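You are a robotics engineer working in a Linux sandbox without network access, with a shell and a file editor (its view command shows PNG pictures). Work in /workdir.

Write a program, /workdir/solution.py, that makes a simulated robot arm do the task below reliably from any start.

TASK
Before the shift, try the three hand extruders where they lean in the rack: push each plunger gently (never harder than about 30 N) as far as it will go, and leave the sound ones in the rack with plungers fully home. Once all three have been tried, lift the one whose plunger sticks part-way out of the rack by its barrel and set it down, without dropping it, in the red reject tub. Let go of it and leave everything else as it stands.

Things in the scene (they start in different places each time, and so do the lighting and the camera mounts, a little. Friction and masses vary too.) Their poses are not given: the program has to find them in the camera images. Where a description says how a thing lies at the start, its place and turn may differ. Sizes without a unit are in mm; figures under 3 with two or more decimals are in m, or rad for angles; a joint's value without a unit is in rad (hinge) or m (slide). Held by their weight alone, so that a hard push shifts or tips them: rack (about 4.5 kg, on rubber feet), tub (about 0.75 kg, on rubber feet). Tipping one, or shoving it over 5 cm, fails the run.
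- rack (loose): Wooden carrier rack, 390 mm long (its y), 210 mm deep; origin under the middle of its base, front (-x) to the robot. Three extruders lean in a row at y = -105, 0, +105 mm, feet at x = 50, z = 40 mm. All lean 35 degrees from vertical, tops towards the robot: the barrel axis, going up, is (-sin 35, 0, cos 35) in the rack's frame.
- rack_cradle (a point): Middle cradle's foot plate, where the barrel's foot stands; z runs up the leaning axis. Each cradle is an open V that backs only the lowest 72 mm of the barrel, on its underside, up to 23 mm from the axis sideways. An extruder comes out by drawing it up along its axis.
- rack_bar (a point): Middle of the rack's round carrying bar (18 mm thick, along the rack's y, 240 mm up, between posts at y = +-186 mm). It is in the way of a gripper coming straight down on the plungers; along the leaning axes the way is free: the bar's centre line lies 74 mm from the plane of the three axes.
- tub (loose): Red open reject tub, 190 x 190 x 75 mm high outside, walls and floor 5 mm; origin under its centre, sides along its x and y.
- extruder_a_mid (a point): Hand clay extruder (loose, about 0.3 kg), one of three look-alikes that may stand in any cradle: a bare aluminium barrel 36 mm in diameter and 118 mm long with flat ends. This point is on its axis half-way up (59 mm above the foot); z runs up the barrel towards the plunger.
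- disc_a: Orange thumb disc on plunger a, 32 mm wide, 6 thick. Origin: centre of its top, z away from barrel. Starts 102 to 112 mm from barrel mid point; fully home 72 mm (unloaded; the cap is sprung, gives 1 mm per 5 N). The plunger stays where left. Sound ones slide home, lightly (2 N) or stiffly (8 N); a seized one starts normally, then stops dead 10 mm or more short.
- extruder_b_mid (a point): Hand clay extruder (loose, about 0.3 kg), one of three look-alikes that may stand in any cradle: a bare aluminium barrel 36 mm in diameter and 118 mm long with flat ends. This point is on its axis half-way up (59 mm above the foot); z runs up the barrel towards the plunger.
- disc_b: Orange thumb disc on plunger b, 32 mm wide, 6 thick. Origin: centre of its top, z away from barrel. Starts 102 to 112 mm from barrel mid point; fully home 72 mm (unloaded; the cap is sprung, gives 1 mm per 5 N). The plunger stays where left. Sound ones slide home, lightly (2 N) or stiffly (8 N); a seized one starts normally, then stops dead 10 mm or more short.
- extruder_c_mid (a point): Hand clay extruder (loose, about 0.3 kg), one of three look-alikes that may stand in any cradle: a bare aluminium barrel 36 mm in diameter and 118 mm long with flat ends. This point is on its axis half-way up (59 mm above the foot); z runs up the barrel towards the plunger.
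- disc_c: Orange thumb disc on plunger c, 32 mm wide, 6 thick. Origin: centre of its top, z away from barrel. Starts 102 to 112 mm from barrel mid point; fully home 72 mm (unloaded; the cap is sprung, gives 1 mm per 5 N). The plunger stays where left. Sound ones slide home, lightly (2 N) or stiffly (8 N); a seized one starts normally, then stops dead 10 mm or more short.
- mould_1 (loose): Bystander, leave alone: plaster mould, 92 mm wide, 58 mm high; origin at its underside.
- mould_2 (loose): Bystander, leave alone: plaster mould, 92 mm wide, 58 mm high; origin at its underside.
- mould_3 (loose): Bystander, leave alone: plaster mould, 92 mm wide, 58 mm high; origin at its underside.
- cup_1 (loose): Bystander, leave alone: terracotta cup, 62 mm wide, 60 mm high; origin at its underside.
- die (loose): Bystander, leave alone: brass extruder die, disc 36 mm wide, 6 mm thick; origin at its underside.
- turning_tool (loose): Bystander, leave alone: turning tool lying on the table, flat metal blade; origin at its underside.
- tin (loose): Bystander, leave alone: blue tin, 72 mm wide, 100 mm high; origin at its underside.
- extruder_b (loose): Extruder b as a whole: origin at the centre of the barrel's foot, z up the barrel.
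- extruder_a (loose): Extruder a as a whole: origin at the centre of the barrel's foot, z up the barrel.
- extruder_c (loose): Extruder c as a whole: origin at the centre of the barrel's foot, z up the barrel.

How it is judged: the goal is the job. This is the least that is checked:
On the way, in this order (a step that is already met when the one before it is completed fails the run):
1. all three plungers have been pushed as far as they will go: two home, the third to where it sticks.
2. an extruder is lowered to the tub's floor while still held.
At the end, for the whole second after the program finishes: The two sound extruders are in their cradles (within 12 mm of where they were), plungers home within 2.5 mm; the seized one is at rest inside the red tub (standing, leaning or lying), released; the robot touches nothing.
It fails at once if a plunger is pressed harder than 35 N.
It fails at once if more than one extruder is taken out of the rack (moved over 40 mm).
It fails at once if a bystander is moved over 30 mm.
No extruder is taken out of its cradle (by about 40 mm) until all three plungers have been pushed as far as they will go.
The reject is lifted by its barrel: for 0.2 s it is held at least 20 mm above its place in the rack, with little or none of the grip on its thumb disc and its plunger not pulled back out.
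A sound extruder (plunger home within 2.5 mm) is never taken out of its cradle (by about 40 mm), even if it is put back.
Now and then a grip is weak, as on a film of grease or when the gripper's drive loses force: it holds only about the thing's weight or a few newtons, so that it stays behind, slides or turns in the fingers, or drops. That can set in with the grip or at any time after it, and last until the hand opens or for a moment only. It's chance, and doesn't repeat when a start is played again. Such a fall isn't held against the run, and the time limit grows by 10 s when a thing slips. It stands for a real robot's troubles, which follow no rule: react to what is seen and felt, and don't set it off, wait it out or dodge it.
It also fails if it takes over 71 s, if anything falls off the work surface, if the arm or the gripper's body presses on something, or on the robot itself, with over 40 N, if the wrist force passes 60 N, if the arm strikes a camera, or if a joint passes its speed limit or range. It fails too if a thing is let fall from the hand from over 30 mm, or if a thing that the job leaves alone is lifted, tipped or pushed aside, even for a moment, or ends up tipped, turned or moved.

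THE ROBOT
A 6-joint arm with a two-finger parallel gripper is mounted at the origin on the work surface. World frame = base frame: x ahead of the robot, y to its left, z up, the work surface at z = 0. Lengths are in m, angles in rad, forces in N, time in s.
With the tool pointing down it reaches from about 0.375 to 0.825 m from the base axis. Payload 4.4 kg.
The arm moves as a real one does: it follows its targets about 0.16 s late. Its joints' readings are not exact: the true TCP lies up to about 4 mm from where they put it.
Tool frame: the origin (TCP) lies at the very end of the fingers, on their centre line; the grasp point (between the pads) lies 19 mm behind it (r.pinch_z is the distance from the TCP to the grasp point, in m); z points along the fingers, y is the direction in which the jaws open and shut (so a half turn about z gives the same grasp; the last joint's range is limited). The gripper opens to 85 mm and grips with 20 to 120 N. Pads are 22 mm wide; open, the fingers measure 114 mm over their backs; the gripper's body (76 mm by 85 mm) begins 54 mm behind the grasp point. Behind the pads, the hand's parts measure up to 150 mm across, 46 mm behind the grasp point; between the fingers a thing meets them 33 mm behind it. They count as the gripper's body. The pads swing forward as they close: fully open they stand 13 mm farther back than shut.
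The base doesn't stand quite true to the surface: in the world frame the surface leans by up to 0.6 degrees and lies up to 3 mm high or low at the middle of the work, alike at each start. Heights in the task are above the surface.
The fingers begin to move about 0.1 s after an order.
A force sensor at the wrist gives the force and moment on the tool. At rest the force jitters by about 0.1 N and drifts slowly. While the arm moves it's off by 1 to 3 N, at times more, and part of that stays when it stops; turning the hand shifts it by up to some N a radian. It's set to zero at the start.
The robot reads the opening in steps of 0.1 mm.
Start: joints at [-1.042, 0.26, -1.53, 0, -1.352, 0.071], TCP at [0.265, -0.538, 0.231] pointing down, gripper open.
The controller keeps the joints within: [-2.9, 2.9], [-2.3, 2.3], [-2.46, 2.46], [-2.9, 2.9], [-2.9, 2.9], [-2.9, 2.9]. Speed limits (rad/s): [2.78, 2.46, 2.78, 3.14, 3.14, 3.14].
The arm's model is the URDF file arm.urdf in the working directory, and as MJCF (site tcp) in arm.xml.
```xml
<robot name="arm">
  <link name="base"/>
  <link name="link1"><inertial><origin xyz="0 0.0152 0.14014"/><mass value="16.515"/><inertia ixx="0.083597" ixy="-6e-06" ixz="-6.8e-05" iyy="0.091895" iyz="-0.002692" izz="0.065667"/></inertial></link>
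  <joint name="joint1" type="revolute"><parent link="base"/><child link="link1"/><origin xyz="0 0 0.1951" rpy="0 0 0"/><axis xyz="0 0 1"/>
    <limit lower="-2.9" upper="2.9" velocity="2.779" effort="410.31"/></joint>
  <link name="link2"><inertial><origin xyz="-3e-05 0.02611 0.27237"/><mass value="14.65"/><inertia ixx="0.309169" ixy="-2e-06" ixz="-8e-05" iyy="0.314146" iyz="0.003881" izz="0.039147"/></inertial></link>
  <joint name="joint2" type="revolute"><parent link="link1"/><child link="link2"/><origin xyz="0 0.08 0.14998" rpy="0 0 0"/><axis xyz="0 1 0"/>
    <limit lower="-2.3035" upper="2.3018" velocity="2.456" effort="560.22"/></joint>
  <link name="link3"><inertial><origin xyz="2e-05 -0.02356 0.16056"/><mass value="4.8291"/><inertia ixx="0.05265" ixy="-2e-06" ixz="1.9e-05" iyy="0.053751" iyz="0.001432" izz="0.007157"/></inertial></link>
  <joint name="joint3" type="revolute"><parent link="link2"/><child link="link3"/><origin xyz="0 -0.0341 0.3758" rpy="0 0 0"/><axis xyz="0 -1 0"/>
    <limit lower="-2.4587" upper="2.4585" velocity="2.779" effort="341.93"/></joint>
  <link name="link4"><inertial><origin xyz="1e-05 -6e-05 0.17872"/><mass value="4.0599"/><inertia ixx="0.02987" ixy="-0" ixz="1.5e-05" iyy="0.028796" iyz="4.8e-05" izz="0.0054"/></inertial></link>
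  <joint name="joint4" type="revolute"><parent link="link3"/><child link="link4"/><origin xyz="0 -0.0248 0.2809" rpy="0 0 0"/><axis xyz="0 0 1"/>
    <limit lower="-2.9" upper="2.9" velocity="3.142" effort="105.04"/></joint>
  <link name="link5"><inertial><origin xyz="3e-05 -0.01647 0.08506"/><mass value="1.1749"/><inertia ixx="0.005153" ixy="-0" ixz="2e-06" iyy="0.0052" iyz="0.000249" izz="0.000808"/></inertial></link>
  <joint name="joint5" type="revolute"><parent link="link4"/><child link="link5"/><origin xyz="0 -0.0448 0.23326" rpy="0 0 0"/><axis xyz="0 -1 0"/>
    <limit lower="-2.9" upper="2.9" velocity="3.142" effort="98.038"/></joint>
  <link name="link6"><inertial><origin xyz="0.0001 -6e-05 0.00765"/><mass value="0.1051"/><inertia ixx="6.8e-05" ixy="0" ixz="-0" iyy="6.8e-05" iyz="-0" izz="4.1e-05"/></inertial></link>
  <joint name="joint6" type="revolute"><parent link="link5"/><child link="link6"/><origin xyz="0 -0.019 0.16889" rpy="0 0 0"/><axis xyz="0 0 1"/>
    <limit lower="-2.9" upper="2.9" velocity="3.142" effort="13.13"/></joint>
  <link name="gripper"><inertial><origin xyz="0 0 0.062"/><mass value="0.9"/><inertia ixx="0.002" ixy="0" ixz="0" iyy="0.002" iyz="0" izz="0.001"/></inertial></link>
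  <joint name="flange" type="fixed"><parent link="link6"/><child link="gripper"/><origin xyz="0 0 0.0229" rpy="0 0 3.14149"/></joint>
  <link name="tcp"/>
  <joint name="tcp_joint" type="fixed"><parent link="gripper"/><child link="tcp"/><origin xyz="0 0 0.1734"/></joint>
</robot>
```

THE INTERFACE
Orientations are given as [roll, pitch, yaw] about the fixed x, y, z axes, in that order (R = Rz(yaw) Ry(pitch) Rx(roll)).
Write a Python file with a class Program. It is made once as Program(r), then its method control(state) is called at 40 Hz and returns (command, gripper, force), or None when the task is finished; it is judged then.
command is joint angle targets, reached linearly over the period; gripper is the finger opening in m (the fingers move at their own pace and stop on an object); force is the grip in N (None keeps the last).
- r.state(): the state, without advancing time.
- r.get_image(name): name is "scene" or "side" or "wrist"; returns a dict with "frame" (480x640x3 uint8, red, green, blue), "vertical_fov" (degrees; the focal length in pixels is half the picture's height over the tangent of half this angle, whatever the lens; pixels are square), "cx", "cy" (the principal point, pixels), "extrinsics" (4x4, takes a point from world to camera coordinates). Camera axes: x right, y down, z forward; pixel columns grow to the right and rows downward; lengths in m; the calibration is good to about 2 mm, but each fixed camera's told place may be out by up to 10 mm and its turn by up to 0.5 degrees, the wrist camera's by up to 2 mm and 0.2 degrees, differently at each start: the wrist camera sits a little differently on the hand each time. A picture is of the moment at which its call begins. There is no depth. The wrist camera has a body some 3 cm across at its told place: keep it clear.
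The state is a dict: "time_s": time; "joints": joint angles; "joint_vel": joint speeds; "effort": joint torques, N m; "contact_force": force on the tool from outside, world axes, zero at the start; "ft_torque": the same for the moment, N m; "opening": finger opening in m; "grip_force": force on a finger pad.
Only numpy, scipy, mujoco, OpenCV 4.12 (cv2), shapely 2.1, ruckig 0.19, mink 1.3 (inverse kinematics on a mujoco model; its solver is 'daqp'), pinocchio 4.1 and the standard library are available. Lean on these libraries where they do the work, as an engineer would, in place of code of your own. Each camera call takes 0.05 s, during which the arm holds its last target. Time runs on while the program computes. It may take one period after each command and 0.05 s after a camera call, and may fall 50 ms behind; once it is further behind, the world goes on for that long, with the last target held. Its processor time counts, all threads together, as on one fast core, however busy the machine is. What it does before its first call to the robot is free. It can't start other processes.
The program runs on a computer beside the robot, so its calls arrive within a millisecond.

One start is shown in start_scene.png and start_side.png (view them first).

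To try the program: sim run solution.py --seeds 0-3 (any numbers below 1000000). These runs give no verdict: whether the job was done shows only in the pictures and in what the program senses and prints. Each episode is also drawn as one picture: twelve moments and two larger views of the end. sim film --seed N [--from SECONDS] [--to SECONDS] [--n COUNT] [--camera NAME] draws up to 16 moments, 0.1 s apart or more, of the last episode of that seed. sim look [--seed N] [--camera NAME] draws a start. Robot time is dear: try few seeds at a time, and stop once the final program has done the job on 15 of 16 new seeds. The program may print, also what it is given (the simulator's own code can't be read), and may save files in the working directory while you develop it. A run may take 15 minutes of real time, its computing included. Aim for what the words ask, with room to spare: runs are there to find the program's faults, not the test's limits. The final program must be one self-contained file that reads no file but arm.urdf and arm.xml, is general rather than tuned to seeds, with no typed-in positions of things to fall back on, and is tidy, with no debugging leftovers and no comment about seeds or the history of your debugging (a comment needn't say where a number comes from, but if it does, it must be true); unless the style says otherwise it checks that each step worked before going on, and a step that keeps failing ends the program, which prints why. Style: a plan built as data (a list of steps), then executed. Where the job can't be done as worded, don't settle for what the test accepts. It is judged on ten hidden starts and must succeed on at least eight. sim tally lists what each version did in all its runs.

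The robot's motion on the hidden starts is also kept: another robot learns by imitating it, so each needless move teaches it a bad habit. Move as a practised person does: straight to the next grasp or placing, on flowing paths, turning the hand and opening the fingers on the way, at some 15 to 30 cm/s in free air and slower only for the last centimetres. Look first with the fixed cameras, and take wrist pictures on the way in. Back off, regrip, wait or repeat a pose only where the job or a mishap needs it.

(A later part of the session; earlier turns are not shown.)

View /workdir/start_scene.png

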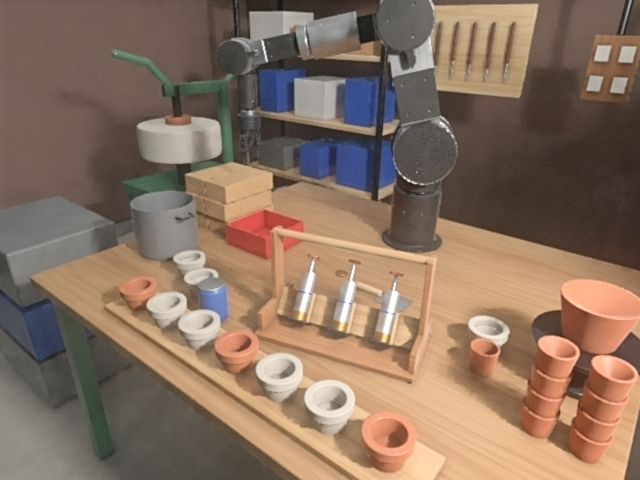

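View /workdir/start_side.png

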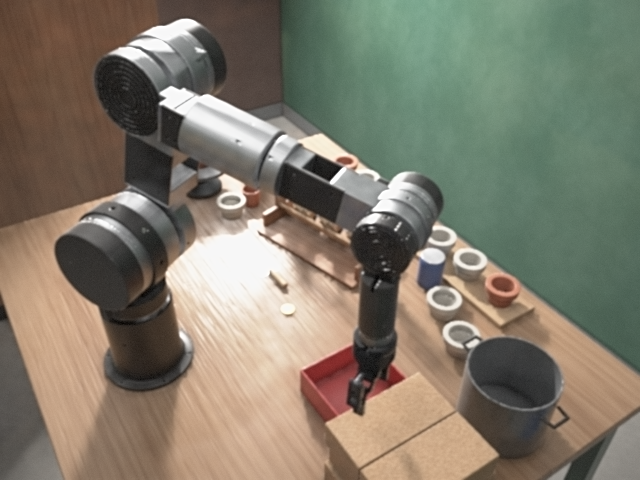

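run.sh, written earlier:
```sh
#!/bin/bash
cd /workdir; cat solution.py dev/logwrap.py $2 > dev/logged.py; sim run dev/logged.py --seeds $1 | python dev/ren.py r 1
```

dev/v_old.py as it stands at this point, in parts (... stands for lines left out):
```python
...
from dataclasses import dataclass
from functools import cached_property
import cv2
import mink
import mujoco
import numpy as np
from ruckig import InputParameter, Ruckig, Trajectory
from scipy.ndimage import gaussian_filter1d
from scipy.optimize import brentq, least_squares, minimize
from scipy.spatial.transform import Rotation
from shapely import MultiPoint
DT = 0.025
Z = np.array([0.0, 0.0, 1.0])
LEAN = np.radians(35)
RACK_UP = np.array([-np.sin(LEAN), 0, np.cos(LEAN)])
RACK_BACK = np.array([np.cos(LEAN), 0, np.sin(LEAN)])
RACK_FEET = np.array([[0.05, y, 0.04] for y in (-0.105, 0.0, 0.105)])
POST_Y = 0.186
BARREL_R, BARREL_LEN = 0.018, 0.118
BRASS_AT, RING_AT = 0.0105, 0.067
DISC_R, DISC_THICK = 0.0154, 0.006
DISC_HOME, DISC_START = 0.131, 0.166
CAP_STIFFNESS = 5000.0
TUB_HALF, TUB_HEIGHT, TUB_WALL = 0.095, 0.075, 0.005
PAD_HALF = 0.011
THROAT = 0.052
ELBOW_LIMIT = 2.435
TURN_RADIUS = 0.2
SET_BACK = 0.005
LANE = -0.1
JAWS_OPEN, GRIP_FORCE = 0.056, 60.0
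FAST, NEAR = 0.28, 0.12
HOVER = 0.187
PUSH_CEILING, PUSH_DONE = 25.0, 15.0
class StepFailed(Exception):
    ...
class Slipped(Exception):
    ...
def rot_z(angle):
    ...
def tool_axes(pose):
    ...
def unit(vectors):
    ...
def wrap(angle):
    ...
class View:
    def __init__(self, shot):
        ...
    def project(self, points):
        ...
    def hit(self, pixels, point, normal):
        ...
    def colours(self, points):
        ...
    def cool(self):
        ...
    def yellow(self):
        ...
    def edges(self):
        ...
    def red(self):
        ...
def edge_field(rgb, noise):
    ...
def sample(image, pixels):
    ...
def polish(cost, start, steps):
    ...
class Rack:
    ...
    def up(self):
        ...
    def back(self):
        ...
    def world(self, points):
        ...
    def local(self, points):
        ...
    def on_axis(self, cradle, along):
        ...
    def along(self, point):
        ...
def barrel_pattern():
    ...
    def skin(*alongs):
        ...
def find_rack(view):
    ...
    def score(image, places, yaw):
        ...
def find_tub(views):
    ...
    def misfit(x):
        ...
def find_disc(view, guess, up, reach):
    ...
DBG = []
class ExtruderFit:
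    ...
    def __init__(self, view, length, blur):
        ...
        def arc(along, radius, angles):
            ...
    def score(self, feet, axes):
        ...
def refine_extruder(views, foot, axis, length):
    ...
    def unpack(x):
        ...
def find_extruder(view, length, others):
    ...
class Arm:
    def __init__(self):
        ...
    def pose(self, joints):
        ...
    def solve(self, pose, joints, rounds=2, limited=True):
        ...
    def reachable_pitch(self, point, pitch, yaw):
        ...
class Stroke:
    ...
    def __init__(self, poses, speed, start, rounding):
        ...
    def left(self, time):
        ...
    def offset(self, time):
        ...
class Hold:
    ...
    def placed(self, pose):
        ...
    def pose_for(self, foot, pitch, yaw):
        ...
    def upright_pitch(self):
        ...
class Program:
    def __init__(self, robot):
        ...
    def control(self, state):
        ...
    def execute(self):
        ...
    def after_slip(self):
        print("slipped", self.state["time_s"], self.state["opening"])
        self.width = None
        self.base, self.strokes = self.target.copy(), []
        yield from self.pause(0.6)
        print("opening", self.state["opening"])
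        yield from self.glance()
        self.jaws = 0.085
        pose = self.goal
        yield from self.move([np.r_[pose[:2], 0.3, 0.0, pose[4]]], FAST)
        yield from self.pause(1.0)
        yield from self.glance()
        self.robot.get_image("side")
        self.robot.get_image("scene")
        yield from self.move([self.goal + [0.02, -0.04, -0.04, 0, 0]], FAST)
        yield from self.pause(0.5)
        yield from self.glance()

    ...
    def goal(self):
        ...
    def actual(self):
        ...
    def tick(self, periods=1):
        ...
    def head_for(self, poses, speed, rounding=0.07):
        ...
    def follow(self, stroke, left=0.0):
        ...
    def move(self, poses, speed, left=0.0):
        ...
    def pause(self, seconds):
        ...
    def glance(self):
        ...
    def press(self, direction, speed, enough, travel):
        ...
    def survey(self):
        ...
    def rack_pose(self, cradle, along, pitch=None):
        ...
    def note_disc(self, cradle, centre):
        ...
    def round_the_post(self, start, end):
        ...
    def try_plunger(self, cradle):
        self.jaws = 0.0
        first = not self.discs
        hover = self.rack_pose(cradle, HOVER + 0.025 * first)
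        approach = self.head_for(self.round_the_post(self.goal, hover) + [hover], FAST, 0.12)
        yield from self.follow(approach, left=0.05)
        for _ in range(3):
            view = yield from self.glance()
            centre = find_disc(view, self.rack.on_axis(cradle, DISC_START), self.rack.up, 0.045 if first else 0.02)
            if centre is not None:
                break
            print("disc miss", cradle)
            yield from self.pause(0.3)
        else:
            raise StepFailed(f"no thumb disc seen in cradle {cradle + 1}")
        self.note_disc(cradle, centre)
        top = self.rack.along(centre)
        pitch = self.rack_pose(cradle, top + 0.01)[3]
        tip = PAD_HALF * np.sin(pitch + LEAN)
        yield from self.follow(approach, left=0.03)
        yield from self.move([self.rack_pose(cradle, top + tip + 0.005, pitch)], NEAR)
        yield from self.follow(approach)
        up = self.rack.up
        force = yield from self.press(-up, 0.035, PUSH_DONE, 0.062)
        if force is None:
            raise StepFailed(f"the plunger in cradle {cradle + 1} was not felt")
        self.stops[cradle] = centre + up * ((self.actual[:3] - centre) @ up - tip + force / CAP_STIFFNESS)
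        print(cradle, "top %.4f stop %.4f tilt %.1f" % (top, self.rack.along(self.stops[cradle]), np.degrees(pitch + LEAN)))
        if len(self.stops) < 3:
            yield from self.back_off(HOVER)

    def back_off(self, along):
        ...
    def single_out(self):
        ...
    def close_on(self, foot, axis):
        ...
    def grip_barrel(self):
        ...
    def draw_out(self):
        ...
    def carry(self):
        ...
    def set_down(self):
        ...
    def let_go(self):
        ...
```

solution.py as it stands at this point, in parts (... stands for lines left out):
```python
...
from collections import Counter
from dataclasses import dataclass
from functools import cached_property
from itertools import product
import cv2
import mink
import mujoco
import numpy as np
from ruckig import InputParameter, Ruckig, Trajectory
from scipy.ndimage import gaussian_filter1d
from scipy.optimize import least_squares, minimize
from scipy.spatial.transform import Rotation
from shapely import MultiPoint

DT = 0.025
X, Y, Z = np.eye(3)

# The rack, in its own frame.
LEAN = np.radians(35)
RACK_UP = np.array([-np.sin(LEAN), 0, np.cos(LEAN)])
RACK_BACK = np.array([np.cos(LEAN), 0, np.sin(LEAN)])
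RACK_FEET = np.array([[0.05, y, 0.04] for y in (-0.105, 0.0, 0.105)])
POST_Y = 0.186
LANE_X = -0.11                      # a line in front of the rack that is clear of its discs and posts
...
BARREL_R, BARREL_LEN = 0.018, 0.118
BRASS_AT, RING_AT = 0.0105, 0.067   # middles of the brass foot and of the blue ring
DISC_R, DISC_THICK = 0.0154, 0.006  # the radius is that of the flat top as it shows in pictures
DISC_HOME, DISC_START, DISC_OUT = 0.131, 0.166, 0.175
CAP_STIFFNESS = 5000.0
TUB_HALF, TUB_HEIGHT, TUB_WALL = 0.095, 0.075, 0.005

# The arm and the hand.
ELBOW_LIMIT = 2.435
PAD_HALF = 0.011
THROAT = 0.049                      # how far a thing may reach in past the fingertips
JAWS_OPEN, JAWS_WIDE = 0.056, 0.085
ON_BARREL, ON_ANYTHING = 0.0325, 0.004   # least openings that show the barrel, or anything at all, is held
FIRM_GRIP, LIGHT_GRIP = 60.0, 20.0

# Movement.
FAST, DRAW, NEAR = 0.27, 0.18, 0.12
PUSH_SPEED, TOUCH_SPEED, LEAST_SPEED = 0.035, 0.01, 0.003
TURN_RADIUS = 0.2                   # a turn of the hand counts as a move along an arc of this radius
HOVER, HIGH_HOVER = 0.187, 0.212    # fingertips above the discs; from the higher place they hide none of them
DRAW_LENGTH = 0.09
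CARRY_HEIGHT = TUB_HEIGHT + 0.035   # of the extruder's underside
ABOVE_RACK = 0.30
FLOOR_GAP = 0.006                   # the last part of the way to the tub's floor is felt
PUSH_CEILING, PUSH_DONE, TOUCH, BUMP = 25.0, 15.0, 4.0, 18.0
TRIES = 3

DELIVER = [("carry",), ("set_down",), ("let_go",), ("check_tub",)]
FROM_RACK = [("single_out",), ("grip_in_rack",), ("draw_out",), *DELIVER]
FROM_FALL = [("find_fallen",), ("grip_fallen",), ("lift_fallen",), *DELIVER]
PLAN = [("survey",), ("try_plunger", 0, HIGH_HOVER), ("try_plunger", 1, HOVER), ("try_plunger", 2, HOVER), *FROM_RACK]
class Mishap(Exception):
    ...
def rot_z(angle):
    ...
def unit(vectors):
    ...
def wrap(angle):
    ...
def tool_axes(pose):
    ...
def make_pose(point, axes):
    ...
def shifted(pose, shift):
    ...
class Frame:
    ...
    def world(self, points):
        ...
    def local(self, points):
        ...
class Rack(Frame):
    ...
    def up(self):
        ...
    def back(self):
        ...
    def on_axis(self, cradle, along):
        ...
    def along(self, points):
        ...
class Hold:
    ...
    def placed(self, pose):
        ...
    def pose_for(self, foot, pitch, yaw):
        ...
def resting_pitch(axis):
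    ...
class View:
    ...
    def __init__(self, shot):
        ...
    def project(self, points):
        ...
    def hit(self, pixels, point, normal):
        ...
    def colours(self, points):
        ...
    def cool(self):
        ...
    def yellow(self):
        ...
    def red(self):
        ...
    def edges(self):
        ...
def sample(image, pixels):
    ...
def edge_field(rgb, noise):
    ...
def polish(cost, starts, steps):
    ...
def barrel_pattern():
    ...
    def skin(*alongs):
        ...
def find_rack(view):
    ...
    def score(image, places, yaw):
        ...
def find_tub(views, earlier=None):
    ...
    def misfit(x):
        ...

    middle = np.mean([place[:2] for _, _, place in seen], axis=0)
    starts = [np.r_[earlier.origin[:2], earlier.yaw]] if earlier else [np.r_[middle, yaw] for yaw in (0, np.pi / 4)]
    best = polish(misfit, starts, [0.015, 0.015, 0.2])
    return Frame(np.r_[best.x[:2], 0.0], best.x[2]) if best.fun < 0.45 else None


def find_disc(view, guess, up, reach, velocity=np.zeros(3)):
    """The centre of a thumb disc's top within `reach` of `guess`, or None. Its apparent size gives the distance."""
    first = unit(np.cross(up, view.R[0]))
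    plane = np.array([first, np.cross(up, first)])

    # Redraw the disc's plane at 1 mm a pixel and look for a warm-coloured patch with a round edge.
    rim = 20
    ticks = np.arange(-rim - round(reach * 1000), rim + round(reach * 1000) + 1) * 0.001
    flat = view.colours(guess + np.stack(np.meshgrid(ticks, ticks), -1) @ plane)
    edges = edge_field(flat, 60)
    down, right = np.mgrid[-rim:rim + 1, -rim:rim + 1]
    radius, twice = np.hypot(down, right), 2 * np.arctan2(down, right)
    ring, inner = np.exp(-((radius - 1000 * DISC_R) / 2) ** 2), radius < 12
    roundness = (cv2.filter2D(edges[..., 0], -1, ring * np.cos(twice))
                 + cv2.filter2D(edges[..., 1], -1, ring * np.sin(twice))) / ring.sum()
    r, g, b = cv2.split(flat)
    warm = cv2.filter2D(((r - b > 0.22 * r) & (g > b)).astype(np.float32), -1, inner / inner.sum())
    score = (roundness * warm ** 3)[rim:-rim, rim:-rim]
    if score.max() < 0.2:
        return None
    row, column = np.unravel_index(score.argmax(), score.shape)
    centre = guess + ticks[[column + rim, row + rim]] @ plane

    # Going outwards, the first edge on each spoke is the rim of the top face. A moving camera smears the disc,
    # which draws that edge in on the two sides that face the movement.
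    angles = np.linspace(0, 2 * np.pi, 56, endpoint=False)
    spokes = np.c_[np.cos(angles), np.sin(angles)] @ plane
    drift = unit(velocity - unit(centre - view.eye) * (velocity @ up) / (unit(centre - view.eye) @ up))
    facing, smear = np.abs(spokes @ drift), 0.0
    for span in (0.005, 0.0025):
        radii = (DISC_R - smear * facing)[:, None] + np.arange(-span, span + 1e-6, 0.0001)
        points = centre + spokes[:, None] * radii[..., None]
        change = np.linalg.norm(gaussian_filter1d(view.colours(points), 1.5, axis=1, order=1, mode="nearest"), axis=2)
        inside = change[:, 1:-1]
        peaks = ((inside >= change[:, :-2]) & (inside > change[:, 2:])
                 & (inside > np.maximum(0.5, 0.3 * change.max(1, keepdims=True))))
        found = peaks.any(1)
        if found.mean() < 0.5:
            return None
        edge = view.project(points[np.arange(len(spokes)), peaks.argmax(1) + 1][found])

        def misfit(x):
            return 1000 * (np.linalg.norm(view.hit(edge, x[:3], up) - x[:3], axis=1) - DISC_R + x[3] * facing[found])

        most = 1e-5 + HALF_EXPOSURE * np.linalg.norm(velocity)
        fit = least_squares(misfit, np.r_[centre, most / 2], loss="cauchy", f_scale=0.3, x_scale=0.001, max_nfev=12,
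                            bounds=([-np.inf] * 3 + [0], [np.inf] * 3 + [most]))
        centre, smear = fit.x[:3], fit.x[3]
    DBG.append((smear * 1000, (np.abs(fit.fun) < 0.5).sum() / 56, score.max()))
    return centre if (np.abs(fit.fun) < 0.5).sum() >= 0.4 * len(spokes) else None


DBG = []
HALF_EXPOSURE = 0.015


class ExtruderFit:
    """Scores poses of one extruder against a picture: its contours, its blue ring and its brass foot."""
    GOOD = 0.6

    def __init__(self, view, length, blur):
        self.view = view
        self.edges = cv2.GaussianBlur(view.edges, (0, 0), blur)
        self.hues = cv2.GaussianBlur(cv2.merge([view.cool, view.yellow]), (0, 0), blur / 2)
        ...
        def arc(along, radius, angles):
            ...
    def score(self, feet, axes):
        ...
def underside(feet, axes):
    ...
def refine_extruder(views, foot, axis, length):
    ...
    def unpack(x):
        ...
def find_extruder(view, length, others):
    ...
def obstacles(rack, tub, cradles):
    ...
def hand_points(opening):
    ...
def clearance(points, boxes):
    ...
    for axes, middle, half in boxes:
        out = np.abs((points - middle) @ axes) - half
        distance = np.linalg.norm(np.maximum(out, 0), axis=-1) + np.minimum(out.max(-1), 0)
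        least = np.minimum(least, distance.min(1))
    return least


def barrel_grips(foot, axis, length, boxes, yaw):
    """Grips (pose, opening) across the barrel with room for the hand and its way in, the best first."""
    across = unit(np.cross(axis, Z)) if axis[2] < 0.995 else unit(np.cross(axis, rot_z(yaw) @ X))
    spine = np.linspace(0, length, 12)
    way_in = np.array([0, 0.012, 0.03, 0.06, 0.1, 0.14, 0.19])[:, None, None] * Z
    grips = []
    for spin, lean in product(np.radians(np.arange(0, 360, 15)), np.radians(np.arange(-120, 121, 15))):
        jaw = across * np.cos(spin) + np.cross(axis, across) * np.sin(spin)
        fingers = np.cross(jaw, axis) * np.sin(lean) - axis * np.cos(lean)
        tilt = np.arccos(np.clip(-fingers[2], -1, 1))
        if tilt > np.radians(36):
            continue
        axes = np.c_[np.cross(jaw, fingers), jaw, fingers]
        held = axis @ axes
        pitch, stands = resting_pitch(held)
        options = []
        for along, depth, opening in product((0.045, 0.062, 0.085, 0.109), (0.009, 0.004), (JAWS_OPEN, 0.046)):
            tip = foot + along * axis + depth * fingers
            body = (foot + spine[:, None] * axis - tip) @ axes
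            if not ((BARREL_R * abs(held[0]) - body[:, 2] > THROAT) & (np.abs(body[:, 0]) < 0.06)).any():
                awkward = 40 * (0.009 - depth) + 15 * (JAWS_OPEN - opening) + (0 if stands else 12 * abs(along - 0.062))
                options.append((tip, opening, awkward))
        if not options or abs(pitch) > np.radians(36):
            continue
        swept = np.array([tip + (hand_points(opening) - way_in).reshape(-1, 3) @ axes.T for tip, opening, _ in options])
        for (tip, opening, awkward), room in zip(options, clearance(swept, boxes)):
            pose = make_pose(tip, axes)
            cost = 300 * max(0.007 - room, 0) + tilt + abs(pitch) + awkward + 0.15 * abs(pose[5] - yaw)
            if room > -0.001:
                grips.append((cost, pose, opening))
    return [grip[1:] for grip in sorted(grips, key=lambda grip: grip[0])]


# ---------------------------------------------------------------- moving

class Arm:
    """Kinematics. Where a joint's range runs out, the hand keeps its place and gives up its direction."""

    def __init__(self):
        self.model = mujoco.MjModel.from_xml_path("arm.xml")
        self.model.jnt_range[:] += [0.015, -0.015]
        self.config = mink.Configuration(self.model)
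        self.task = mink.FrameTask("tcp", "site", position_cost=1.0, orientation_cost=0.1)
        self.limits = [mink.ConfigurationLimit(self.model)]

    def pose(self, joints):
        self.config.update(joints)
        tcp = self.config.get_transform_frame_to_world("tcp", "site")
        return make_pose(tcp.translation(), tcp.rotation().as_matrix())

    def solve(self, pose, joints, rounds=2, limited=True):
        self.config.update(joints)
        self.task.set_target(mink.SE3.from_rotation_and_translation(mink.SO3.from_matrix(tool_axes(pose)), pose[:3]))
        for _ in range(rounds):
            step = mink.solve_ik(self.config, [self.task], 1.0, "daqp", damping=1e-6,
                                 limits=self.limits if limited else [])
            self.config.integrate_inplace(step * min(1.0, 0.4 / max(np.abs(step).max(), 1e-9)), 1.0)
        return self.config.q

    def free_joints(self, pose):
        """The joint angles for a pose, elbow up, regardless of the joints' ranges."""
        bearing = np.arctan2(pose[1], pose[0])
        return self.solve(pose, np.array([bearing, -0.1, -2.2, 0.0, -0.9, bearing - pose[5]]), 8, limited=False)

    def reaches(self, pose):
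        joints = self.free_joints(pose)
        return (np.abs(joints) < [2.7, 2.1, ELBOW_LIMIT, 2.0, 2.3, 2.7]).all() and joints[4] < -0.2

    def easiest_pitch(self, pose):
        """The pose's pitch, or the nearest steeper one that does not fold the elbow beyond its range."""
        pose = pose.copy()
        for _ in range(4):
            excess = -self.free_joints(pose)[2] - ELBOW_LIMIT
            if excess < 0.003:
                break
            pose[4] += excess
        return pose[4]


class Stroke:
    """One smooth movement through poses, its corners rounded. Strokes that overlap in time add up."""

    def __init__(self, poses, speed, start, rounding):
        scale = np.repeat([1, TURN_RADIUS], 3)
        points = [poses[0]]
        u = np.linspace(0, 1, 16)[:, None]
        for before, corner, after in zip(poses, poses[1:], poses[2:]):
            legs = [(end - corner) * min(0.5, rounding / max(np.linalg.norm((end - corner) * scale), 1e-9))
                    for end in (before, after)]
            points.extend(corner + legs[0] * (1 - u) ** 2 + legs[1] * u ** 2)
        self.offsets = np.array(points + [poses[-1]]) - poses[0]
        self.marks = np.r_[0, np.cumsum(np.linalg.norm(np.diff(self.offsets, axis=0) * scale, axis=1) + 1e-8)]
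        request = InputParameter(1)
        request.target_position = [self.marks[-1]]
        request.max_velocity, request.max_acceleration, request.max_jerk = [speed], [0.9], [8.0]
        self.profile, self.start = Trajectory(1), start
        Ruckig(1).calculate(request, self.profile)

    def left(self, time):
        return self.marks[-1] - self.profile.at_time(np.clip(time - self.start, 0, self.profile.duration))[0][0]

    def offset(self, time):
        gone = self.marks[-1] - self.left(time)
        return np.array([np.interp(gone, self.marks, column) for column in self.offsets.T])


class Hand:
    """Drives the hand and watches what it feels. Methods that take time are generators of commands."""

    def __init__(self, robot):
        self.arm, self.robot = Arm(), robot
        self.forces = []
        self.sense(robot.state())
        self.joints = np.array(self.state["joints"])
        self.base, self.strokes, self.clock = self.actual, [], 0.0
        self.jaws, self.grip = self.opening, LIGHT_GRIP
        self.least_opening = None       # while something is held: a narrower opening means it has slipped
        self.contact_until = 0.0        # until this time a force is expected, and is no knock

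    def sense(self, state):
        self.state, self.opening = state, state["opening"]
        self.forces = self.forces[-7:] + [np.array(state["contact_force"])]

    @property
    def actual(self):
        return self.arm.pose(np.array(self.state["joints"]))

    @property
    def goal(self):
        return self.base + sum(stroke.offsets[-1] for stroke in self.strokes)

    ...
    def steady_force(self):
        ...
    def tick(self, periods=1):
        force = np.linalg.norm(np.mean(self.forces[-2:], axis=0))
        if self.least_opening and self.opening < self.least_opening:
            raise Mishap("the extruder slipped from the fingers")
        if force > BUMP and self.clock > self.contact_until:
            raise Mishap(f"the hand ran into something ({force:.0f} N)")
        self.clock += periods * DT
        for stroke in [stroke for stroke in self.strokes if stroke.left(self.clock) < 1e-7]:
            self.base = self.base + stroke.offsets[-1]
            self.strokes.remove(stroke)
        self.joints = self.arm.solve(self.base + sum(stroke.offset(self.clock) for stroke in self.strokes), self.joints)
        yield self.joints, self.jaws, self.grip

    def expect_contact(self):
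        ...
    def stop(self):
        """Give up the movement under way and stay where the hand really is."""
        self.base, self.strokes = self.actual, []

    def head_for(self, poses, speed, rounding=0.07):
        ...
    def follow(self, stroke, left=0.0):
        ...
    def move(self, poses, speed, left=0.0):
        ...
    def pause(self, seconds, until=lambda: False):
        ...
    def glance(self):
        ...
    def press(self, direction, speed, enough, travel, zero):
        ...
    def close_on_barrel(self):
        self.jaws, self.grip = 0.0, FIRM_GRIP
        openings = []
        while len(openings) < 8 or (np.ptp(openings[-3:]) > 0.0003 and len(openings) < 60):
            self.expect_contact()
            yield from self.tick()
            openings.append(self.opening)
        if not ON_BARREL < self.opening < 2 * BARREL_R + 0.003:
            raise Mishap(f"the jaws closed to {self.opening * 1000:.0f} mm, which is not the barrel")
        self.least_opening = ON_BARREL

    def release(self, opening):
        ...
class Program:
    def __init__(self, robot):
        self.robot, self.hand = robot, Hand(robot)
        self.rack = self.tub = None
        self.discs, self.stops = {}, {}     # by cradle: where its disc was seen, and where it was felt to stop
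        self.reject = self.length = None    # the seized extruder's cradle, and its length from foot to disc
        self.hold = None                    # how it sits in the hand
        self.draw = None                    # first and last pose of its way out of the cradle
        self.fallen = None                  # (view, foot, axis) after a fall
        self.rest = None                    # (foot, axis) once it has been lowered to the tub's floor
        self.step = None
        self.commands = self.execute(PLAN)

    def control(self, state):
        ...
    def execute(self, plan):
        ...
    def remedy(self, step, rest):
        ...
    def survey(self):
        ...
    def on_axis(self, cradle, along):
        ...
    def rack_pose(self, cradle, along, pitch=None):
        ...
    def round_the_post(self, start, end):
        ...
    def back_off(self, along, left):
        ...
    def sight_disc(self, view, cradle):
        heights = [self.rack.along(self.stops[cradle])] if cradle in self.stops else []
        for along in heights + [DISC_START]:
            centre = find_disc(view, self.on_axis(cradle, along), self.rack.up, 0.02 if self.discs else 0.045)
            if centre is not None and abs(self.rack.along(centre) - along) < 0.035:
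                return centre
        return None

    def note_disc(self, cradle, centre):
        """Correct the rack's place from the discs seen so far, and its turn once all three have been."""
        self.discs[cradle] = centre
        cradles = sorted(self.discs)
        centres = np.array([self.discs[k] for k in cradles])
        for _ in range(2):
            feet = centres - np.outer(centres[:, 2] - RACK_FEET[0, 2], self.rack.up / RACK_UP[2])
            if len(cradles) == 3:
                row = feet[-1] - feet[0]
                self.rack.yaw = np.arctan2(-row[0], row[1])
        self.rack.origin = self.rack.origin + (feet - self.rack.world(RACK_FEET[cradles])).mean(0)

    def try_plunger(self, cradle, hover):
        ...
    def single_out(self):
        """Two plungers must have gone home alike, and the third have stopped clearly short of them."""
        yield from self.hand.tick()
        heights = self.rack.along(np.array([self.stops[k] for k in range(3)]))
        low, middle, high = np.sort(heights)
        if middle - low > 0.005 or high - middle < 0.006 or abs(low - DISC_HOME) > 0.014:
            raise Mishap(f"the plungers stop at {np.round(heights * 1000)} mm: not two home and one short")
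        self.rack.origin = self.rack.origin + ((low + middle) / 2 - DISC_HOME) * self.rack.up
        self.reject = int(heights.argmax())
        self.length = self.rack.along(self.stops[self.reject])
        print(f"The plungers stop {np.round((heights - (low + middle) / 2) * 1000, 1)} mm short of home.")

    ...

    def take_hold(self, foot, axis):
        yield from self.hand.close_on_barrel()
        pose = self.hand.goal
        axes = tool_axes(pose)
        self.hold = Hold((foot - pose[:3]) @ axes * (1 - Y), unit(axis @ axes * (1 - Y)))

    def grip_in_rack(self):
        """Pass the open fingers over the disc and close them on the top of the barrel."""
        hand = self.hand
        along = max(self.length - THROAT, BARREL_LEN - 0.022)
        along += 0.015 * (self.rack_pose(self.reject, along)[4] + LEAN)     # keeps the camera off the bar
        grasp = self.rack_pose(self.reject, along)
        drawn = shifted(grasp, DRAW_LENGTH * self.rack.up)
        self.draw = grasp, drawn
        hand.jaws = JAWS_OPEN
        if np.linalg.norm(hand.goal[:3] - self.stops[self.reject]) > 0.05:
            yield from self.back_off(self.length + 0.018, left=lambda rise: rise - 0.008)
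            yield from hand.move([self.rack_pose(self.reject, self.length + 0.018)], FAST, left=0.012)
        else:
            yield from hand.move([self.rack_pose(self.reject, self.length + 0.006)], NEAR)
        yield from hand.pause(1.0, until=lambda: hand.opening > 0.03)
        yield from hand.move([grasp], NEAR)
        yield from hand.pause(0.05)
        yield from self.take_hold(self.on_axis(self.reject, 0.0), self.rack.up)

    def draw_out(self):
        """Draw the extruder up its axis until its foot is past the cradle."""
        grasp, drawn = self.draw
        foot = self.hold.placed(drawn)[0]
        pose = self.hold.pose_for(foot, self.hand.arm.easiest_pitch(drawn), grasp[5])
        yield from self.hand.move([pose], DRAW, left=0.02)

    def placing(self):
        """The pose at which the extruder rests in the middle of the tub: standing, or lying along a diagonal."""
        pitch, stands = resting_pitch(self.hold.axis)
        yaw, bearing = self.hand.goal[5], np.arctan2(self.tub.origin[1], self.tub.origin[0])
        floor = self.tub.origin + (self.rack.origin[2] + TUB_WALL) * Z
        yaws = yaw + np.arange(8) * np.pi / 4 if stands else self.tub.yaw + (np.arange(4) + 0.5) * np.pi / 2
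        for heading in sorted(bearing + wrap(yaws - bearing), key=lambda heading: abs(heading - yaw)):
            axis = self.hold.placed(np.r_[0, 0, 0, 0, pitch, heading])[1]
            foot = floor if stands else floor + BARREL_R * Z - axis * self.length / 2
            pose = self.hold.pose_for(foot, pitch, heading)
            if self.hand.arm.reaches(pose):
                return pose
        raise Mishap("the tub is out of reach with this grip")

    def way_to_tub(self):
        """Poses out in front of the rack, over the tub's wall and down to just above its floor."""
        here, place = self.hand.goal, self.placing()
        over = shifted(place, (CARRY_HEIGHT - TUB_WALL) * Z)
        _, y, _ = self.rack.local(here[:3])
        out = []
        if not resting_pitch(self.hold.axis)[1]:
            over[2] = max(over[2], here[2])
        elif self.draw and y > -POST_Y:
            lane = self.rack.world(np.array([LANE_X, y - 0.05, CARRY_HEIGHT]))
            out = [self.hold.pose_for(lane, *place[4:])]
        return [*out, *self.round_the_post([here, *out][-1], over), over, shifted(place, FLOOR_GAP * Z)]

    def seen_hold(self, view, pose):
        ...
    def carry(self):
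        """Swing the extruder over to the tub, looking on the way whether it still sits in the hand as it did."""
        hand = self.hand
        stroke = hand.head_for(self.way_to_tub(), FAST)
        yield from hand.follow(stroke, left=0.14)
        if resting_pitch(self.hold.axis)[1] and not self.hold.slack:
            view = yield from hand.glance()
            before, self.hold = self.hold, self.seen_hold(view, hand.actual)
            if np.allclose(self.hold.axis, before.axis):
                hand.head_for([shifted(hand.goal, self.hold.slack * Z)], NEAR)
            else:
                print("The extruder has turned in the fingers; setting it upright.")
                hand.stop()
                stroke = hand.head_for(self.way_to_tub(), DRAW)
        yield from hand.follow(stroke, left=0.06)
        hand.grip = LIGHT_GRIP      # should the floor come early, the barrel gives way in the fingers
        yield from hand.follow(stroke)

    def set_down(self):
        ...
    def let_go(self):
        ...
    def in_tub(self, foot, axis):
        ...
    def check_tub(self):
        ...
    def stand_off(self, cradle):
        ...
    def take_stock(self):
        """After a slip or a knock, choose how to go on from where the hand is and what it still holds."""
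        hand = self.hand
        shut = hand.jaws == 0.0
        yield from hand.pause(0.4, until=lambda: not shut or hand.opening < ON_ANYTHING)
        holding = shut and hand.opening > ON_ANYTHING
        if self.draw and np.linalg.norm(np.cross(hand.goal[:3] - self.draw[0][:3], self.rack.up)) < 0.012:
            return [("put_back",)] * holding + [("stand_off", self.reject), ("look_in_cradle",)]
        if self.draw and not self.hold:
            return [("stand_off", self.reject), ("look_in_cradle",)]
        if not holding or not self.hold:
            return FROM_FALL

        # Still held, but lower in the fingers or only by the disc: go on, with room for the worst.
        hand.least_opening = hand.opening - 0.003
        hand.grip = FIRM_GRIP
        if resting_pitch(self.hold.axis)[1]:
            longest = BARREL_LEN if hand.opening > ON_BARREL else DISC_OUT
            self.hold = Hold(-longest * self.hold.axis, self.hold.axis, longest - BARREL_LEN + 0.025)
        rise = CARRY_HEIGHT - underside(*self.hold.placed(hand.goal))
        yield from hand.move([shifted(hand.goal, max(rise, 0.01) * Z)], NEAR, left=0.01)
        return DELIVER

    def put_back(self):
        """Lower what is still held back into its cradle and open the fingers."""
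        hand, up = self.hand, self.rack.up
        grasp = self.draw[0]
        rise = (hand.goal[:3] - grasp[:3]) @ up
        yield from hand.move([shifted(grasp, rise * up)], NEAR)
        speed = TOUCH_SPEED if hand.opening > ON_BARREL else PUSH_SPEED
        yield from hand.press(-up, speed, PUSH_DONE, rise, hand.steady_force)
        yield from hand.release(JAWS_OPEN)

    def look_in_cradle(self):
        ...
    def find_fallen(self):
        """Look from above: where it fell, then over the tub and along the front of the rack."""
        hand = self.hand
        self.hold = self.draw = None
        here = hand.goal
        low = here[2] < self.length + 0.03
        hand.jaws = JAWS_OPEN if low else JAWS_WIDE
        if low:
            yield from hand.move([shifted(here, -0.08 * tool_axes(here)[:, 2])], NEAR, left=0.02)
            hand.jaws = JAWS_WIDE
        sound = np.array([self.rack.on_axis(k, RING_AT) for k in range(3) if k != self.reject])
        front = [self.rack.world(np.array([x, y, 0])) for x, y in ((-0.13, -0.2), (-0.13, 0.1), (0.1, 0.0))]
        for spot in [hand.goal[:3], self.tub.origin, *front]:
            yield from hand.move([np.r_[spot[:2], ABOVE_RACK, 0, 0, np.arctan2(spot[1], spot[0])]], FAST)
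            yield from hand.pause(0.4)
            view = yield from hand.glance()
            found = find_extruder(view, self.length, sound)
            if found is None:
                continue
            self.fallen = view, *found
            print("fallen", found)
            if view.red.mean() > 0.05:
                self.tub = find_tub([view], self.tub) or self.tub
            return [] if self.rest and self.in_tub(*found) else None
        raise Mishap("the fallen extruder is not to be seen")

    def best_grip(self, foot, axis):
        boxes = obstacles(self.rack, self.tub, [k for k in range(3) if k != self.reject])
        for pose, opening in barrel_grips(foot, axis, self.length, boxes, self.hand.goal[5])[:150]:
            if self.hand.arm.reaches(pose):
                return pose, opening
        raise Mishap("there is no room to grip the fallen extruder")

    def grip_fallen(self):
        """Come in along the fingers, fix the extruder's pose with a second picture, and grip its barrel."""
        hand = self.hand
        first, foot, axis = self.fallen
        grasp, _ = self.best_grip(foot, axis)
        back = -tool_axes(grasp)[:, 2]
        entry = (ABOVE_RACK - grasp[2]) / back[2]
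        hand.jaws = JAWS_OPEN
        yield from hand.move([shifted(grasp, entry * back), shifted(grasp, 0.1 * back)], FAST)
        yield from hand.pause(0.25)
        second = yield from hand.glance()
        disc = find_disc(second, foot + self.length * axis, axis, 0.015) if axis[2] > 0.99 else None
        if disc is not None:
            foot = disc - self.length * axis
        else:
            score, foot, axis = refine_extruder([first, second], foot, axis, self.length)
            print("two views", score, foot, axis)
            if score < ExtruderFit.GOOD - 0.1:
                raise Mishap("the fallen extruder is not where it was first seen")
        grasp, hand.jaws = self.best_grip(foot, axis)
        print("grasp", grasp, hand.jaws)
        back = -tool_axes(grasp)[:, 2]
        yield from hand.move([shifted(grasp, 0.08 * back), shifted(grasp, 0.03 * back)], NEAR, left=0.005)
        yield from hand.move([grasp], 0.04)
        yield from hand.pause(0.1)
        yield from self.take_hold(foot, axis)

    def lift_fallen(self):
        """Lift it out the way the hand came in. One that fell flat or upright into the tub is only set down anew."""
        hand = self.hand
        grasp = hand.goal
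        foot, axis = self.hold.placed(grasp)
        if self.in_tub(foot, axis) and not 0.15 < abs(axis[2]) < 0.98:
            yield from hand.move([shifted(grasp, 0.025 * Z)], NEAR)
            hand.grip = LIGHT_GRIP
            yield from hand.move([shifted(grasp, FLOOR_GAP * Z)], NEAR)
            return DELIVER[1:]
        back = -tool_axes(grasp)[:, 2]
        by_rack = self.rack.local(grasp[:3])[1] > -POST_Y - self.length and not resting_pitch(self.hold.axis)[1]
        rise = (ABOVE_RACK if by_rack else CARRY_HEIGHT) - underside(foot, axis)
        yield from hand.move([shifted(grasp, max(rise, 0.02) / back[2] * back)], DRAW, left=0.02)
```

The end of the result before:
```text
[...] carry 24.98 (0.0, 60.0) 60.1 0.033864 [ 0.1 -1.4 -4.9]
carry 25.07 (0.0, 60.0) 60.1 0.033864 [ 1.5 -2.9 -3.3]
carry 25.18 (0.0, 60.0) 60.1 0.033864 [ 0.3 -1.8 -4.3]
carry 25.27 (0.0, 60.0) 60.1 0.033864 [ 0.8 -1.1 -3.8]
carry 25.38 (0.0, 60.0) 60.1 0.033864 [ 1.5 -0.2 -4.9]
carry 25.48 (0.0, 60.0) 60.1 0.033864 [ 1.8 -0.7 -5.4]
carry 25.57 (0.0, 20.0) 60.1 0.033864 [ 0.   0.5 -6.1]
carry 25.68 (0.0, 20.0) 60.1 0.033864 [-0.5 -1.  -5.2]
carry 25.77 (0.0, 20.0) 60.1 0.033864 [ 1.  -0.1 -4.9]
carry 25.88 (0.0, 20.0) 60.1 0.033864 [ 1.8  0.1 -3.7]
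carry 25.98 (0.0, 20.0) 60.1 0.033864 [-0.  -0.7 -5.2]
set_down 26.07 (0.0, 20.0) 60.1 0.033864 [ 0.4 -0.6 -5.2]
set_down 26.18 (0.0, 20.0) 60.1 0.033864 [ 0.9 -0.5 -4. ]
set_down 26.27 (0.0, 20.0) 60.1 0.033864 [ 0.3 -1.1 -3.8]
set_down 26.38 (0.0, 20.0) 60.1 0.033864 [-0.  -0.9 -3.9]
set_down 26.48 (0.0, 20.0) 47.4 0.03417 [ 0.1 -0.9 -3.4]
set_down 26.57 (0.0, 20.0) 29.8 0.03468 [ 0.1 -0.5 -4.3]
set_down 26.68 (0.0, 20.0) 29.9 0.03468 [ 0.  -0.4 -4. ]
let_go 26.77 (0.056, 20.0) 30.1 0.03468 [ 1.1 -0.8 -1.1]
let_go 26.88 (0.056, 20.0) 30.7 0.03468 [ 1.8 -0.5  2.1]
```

```bash
cd /workdir; python - <<'E'
s=open('solution.py').read()
def rep(a,b,n=1):
    global s
    assert s.count(a)>=1,a
    s=s.replace(a,b) if n==0 else s.replace(a,b,n)
rep("    DBG.append((smear * 1000, (np.abs(fit.fun) < 0.5).sum() / 56, score.max()))\n","")
rep("DBG = []\nHALF_EXPOSURE = 0.015\n\n\n","")
rep("DT = 0.025\n","DT = 0.025\nEXPOSURE = 0.03                     # the longest that is allowed for\n")
rep("HALF_EXPOSURE * np.linalg.norm(velocity)","EXPOSURE / 2 * np.linalg.norm(velocity)")
rep('''def find_disc(view, guess, up, reach, velocity=np.zeros(3)):
    """The centre of a thumb disc's top within `reach` of `guess`, or None. Its apparent size gives the distance."""
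''','''def find_disc(view, guess, up, reach, velocity=np.zeros(3)):
    """The centre of a thumb disc's top within `reach` of `guess`, or None. Its apparent size gives the distance.

    `velocity` is the camera's, relative to the disc.
    """
''')
rep('''    @property
    def goal(self):''','''    @property
    def velocity(self):
        soon = np.array(self.state["joints"]) + DT * np.array(self.state["joint_vel"])
        return (self.arm.pose(soon) - self.actual)[:3] / DT

    @property
    def goal(self):''')
rep('''            centre = find_disc(view, self.on_axis(cradle, along), self.rack.up, 0.02 if self.discs else 0.045)
''','''            centre = find_disc(view, self.on_axis(cradle, along), self.rack.up, 0.02 if self.discs else 0.045,
                               self.hand.velocity)
''')
rep('''        for _ in range(2):
            feet = centres - np.outer(centres[:, 2] - RACK_FEET[0, 2], self.rack.up / RACK_UP[2])
            if len(cradles) == 3:
                row = feet[-1] - feet[0]
                self.rack.yaw = np.arctan2(-row[0], row[1])
        self.rack.origin = self.rack.origin + (feet - self.rack.world(RACK_FEET[cradles])).mean(0)
''','''
        def feet():
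            return centres - np.outer(centres[:, 2] - RACK_FEET[0, 2], self.rack.up / RACK_UP[2])

        if len(cradles) == 3:
            row = feet()[-1] - feet()[0]
            self.rack.yaw = (self.rack.yaw + np.arctan2(-row[0], row[1])) / 2
        self.rack.origin = self.rack.origin + (feet() - self.rack.world(RACK_FEET[cradles])).mean(0)
''')
rep("middle - low > 0.005 or high - middle < 0.006","middle - low > 0.005 or high - middle < 0.0055")
# stop
rep('''        """Give up the movement under way and stay where the hand really is."""
        self.base, self.strokes = self.actual, []''','''        """Give up the movement under way: the late arm comes to rest half-way to its last target."""
        self.base, self.strokes = (self.actual + self.arm.pose(self.joints)) / 2, []''')
rep('''        self.joints = self.arm.solve(self.base + sum(stroke.offset(self.clock) for stroke in self.strokes), self.joints)
''','''        wanted = self.arm.solve(self.base + sum(stroke.offset(self.clock) for stroke in self.strokes), self.joints)
        rush = np.abs(wanted - self.joints).max() / (JOINT_SPEED * periods * DT)
        self.joints = self.joints + (wanted - self.joints) / max(rush, 1.0)
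''')
rep("ELBOW_LIMIT = 2.435\n","ELBOW_LIMIT, ELBOW_STRETCHED = 2.435, 0.4\nJOINT_SPEED = 2.0\n")
rep("        self.model.jnt_range[:] += [0.015, -0.015]\n","        self.model.jnt_range[:] += [0.015, -0.015]\n        self.model.jnt_range[2, 1] = -ELBOW_STRETCHED\n")
rep("        return (np.abs(joints) < [2.7, 2.1, ELBOW_LIMIT, 2.0, 2.3, 2.7]).all() and joints[4] < -0.2","""        return (np.abs(self.pose(joints) - pose)[:3].max() < 0.001
                and (joints > [-2.7, -2.1, -ELBOW_LIMIT, -2.0, -2.3, -2.7]).all()
                and (joints < [2.7, 2.1, -2 * ELBOW_STRETCHED, 2.0, -0.2, 2.7]).all())""")
# grip
a=s.index("    def grip_in_rack");b=s.index("    def draw_out")
s=s[:a]+'''    def grip_in_rack(self):
        """Pass the open fingers over the disc, sighting it once more on the way, and close them on the barrel."""
        hand, up, stop = self.hand, self.rack.up, self.stops[self.reject]
        along = max(self.length - THROAT, BARREL_LEN - 0.022)
        along += 0.015 * (self.rack_pose(self.reject, along)[4] + LEAN)     # keeps the camera off the bar
        self.grasp = self.rack_pose(self.reject, along)
        elsewhere = np.linalg.norm(hand.goal[:3] - stop) > 0.05
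        over = self.length + (0.018 if elsewhere else 0.007)
        yield from self.back_off(over, left=lambda rise: rise - 0.004)
        hand.jaws = JAWS_OPEN
        if elsewhere:
            yield from hand.move([self.rack_pose(self.reject, over)], FAST, left=0.012)
        yield from hand.pause(1.0, until=lambda: hand.opening > 0.03)

        descent = hand.head_for([self.grasp], NEAR)
        yield from hand.follow(descent, left=0.034)
        view = yield from hand.glance()
        centre = find_disc(view, stop, up, 0.014, hand.velocity)
        print("regrasp look", None if centre is None else (1000 * (centre - stop) @ np.c_[self.rack.back, np.cross(up, self.rack.back), up]).round(1),
              None if centre is None else (1000 * (view.hit(view.project(centre), stop, up) - stop) @ np.c_[self.rack.back, np.cross(up, self.rack.back)]).round(1), np.linalg.norm(hand.velocity).round(2))
        if centre is not None:
            self.discs[self.reject] = self.stops[self.reject] = view.hit(view.project(centre), stop, up)
            self.grasp = self.rack_pose(self.reject, along)
        yield from hand.move([self.grasp], NEAR)
        yield from hand.follow(descent)
        yield from hand.pause(0.075)
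        yield from self.take_hold(self.on_axis(self.reject, 0.0), up)

'''+s[b:]
rep('''        grasp, drawn = self.draw
        foot = self.hold.placed(drawn)[0]
        pose = self.hold.pose_for(foot, self.hand.arm.easiest_pitch(drawn), grasp[5])
''','''        drawn = shifted(self.grasp, DRAW_LENGTH * self.rack.up)
        pose = self.hold.pose_for(self.hold.placed(drawn)[0], self.hand.arm.easiest_pitch(drawn), drawn[5])
''')
rep("        self.draw = None                    # first and last pose of its way out of the cradle","        self.grasp = None                   # the pose at which it is gripped in its cradle")
rep("elif self.draw and y","elif self.grasp is not None and y")
rep('''        if self.draw and np.linalg.norm(np.cross(hand.goal[:3] - self.draw[0][:3], self.rack.up)) < 0.012:
            return [("put_back",)] * holding + [("stand_off", self.reject), ("look_in_cradle",)]
        if self.draw and not self.hold:
            return [("stand_off", self.reject), ("look_in_cradle",)]
''','''        if self.grasp is not None:
            off_axis = np.linalg.norm(np.cross((hand.goal - self.grasp)[:3], self.rack.up))
            if off_axis < 0.012 or not self.hold:
                return [("put_back",)] * holding + [("stand_off", self.reject), ("look_in_cradle",)]
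''')
rep('''        hand, up = self.hand, self.rack.up
        grasp = self.draw[0]
''','''        hand, up, grasp = self.hand, self.rack.up, self.grasp
''')
rep("self.hold = self.draw = None","self.hold = self.grasp = None")
rep("FIRM_GRIP, LIGHT_GRIP = 60.0, 20.0","GRIP = 24.0                         # light, so that a barrel which meets something gives way in the fingers")
rep("        self.jaws, self.grip = self.opening, LIGHT_GRIP\n","        self.jaws = self.opening\n")
rep("self.jaws, self.grip = 0.0, FIRM_GRIP","self.jaws = 0.0")
rep("yield self.joints, self.jaws, self.grip","yield self.joints, self.jaws, GRIP")
rep('''        yield from hand.follow(stroke, left=0.06)
        hand.grip = LIGHT_GRIP      # should the floor come early, the barrel gives way in the fingers
''','')
rep("        hand.grip = FIRM_GRIP\n","")
rep("            hand.grip = LIGHT_GRIP\n","")
rep("ON_BARREL, ON_ANYTHING = 0.0325","ON_BARREL, ON_ANYTHING = 0.033")
# recovery entry: along the fingers for a short way, then straight up
rep("    way_in = np.array([0, 0.012, 0.03, 0.06, 0.1, 0.14, 0.19])[:, None, None] * Z\n","")
rep("        swept = np.array([tip + (hand_points(opening) - way_in).reshape(-1, 3) @ axes.T for tip, opening, _ in options])\n","""        way_in = np.array([-share * WAY_IN * fingers + rise * Z for share, rise in
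                           ((0, 0), (0.12, 0), (0.3, 0), (0.6, 0), (1, 0), (1, 0.04), (1, 0.08), (1, 0.12))])
        swept = np.array([(tip + way_in[:, None] + hand_points(opening) @ axes.T).reshape(-1, 3)
                          for tip, opening, _ in options])
""")
rep("ABOVE_RACK = 0.30\n","ABOVE_RACK = 0.30\nWAY_IN = 0.09                       # to a fallen extruder the hand comes straight down, then this far along the fingers\n")
rep('''            if self.hand.arm.reaches(pose):
                return pose, opening''','''            if self.hand.arm.reaches(pose) and self.hand.arm.reaches(way_out(pose, ABOVE_RACK)[-1]):
                return pose, opening''')
rep('''def barrel_grips(''','''def way_out(grasp, height):
    """Poses from a grasp back along the fingers, then straight up to `height`."""
    back = shifted(grasp, -WAY_IN * tool_axes(grasp)[:, 2])
    return [back, shifted(back, max(height - back[2], 0.0) * Z)]


def barrel_grips(''')
rep('''        back = -tool_axes(grasp)[:, 2]
        entry = (ABOVE_RACK - grasp[2]) / back[2]
        hand.jaws = JAWS_OPEN
        yield from hand.move([shifted(grasp, entry * back), shifted(grasp, 0.1 * back)], FAST)
''','''        hand.jaws = JAWS_OPEN
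        yield from hand.move(way_out(grasp, ABOVE_RACK)[::-1], FAST)
''')
rep('''        back = -tool_axes(grasp)[:, 2]
        by_rack''','''        by_rack''')
rep('''        yield from hand.move([shifted(grasp, max(rise, 0.02) / back[2] * back)], DRAW, left=0.02)''','''        yield from hand.move(way_out(grasp, grasp[2] + rise), DRAW, left=0.03)''')
rep('''        """Lift it out the way''','''        """Lift it out the way''')
open('solution.py','w').write(s)
E
cat > dev/slipforce.py <<'E'

_P2=Program
class Program(_P2):
    """dev only: keep pressing on the floor to find the force at which the barrel gives way"""
    def let_go(s):
        h=s.hand;o=[]
        for i in range(60):
            h.expect_contact();h.base=shifted(h.base,-Z*.00007);yield from h.tick();o.append(round(h.forces[-1][2]))
            if o[-1]>48:break
        print('press',o[::4],o[-1])
        yield from _P2.let_go(s)
E
dev/run.sh 30,32,33,21 dev/slipforce.py
```

```text
seed 30: ran (20.8 s, 0.12 s of it while the program computed)
  peaks (forces smoothed over 0.04 s; joint_speed as a share of its limit): {'wrist_N': 50.66, 'joint_speed': 0.38}
  printed:
    The plungers stop [-0.6 12.3  0.6] mm short of home.
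    regrasp look [ 3.4 -4.7  1.6] [ 2.4 -4.8] 0.12
    inhand [ 1.  -0.6  0. ] 0.0
    floor 12.9930477953182 -0.8
    press [17, 26, 26, 26, 26, 26, 26, 27, 28, 29, 39] 50
    Done: the extruder from cradle 2 is in the tub.
seed 32: ran (22.76 s, 0.13 s of it while the program computed)
  peaks (forces smoothed over 0.04 s; joint_speed as a share of its limit): {'wrist_N': 36.83, 'joint_speed': 0.43}
  printed:
    The plungers stop [12.   0.3 -0.3] mm short of home.
    regrasp look [-3.1  2.2 -0.5] [-2.9  2.2] 0.13
    inhand [ 1.5 -1.4 -0.6] 0.0
    floor 7.058391283728147 -2.3
    press [12, 20, 20, 20, 20, 20, 20, 20, 19, 19, 19, 32, 36, 37, 37] 37
    Done: the extruder from cradle 1 is in the tub.
seed 33: ran (21.87 s, 0.12 s of it while the program computed)
  peaks (forces smoothed over 0.04 s; joint_speed as a share of its limit): {'wrist_N': 49.49, 'joint_speed': 0.43}
  printed:
    The plungers stop [13.1 -0.2  0.2] mm short of home.
    regrasp look [-2.9 -0.5  0.4] [-3.2 -0.5] 0.11
    inhand [ 3.  -0.9 -1.3] 0.0
    floor 6.738614741443188 -4.8
    press [12, 20, 20, 20, 20, 20, 23, 23, 23, 26, 36, 42, 44, 45] 50
    Done: the extruder from cradle 1 is in the tub.
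seed 21: ran (20.17 s, 0.12 s of it while the program computed)
  peaks (forces smoothed over 0.04 s; joint_speed as a share of its limit): {'wrist_N': 47.87, 'joint_speed': 0.38}
  printed:
    The plungers stop [-1.1 11.3  1.1] mm short of home.
    regrasp look [-0.8  0.8  0.8] [-1.4  0.8] 0.1
    inhand [ 1.8 -0.6 -1.7] 0.0
    floor 12.595410532166841 -2.2
    press [16, 26, 26, 26, 26, 26, 26, 30, 30, 30, 34, 37, 49] 49
    Done: the extruder from cradle 2 is in the tub.
seed 21 drawn, picture: /workdir/pics/film_58_21.png
seed 30 drawn, picture: /workdir/pics/film_58_30.png
seed 32 drawn, picture: /workdir/pics/film_58_32.png
seed 33 drawn, picture: /workdir/pics/film_58_33.png
4 run
```

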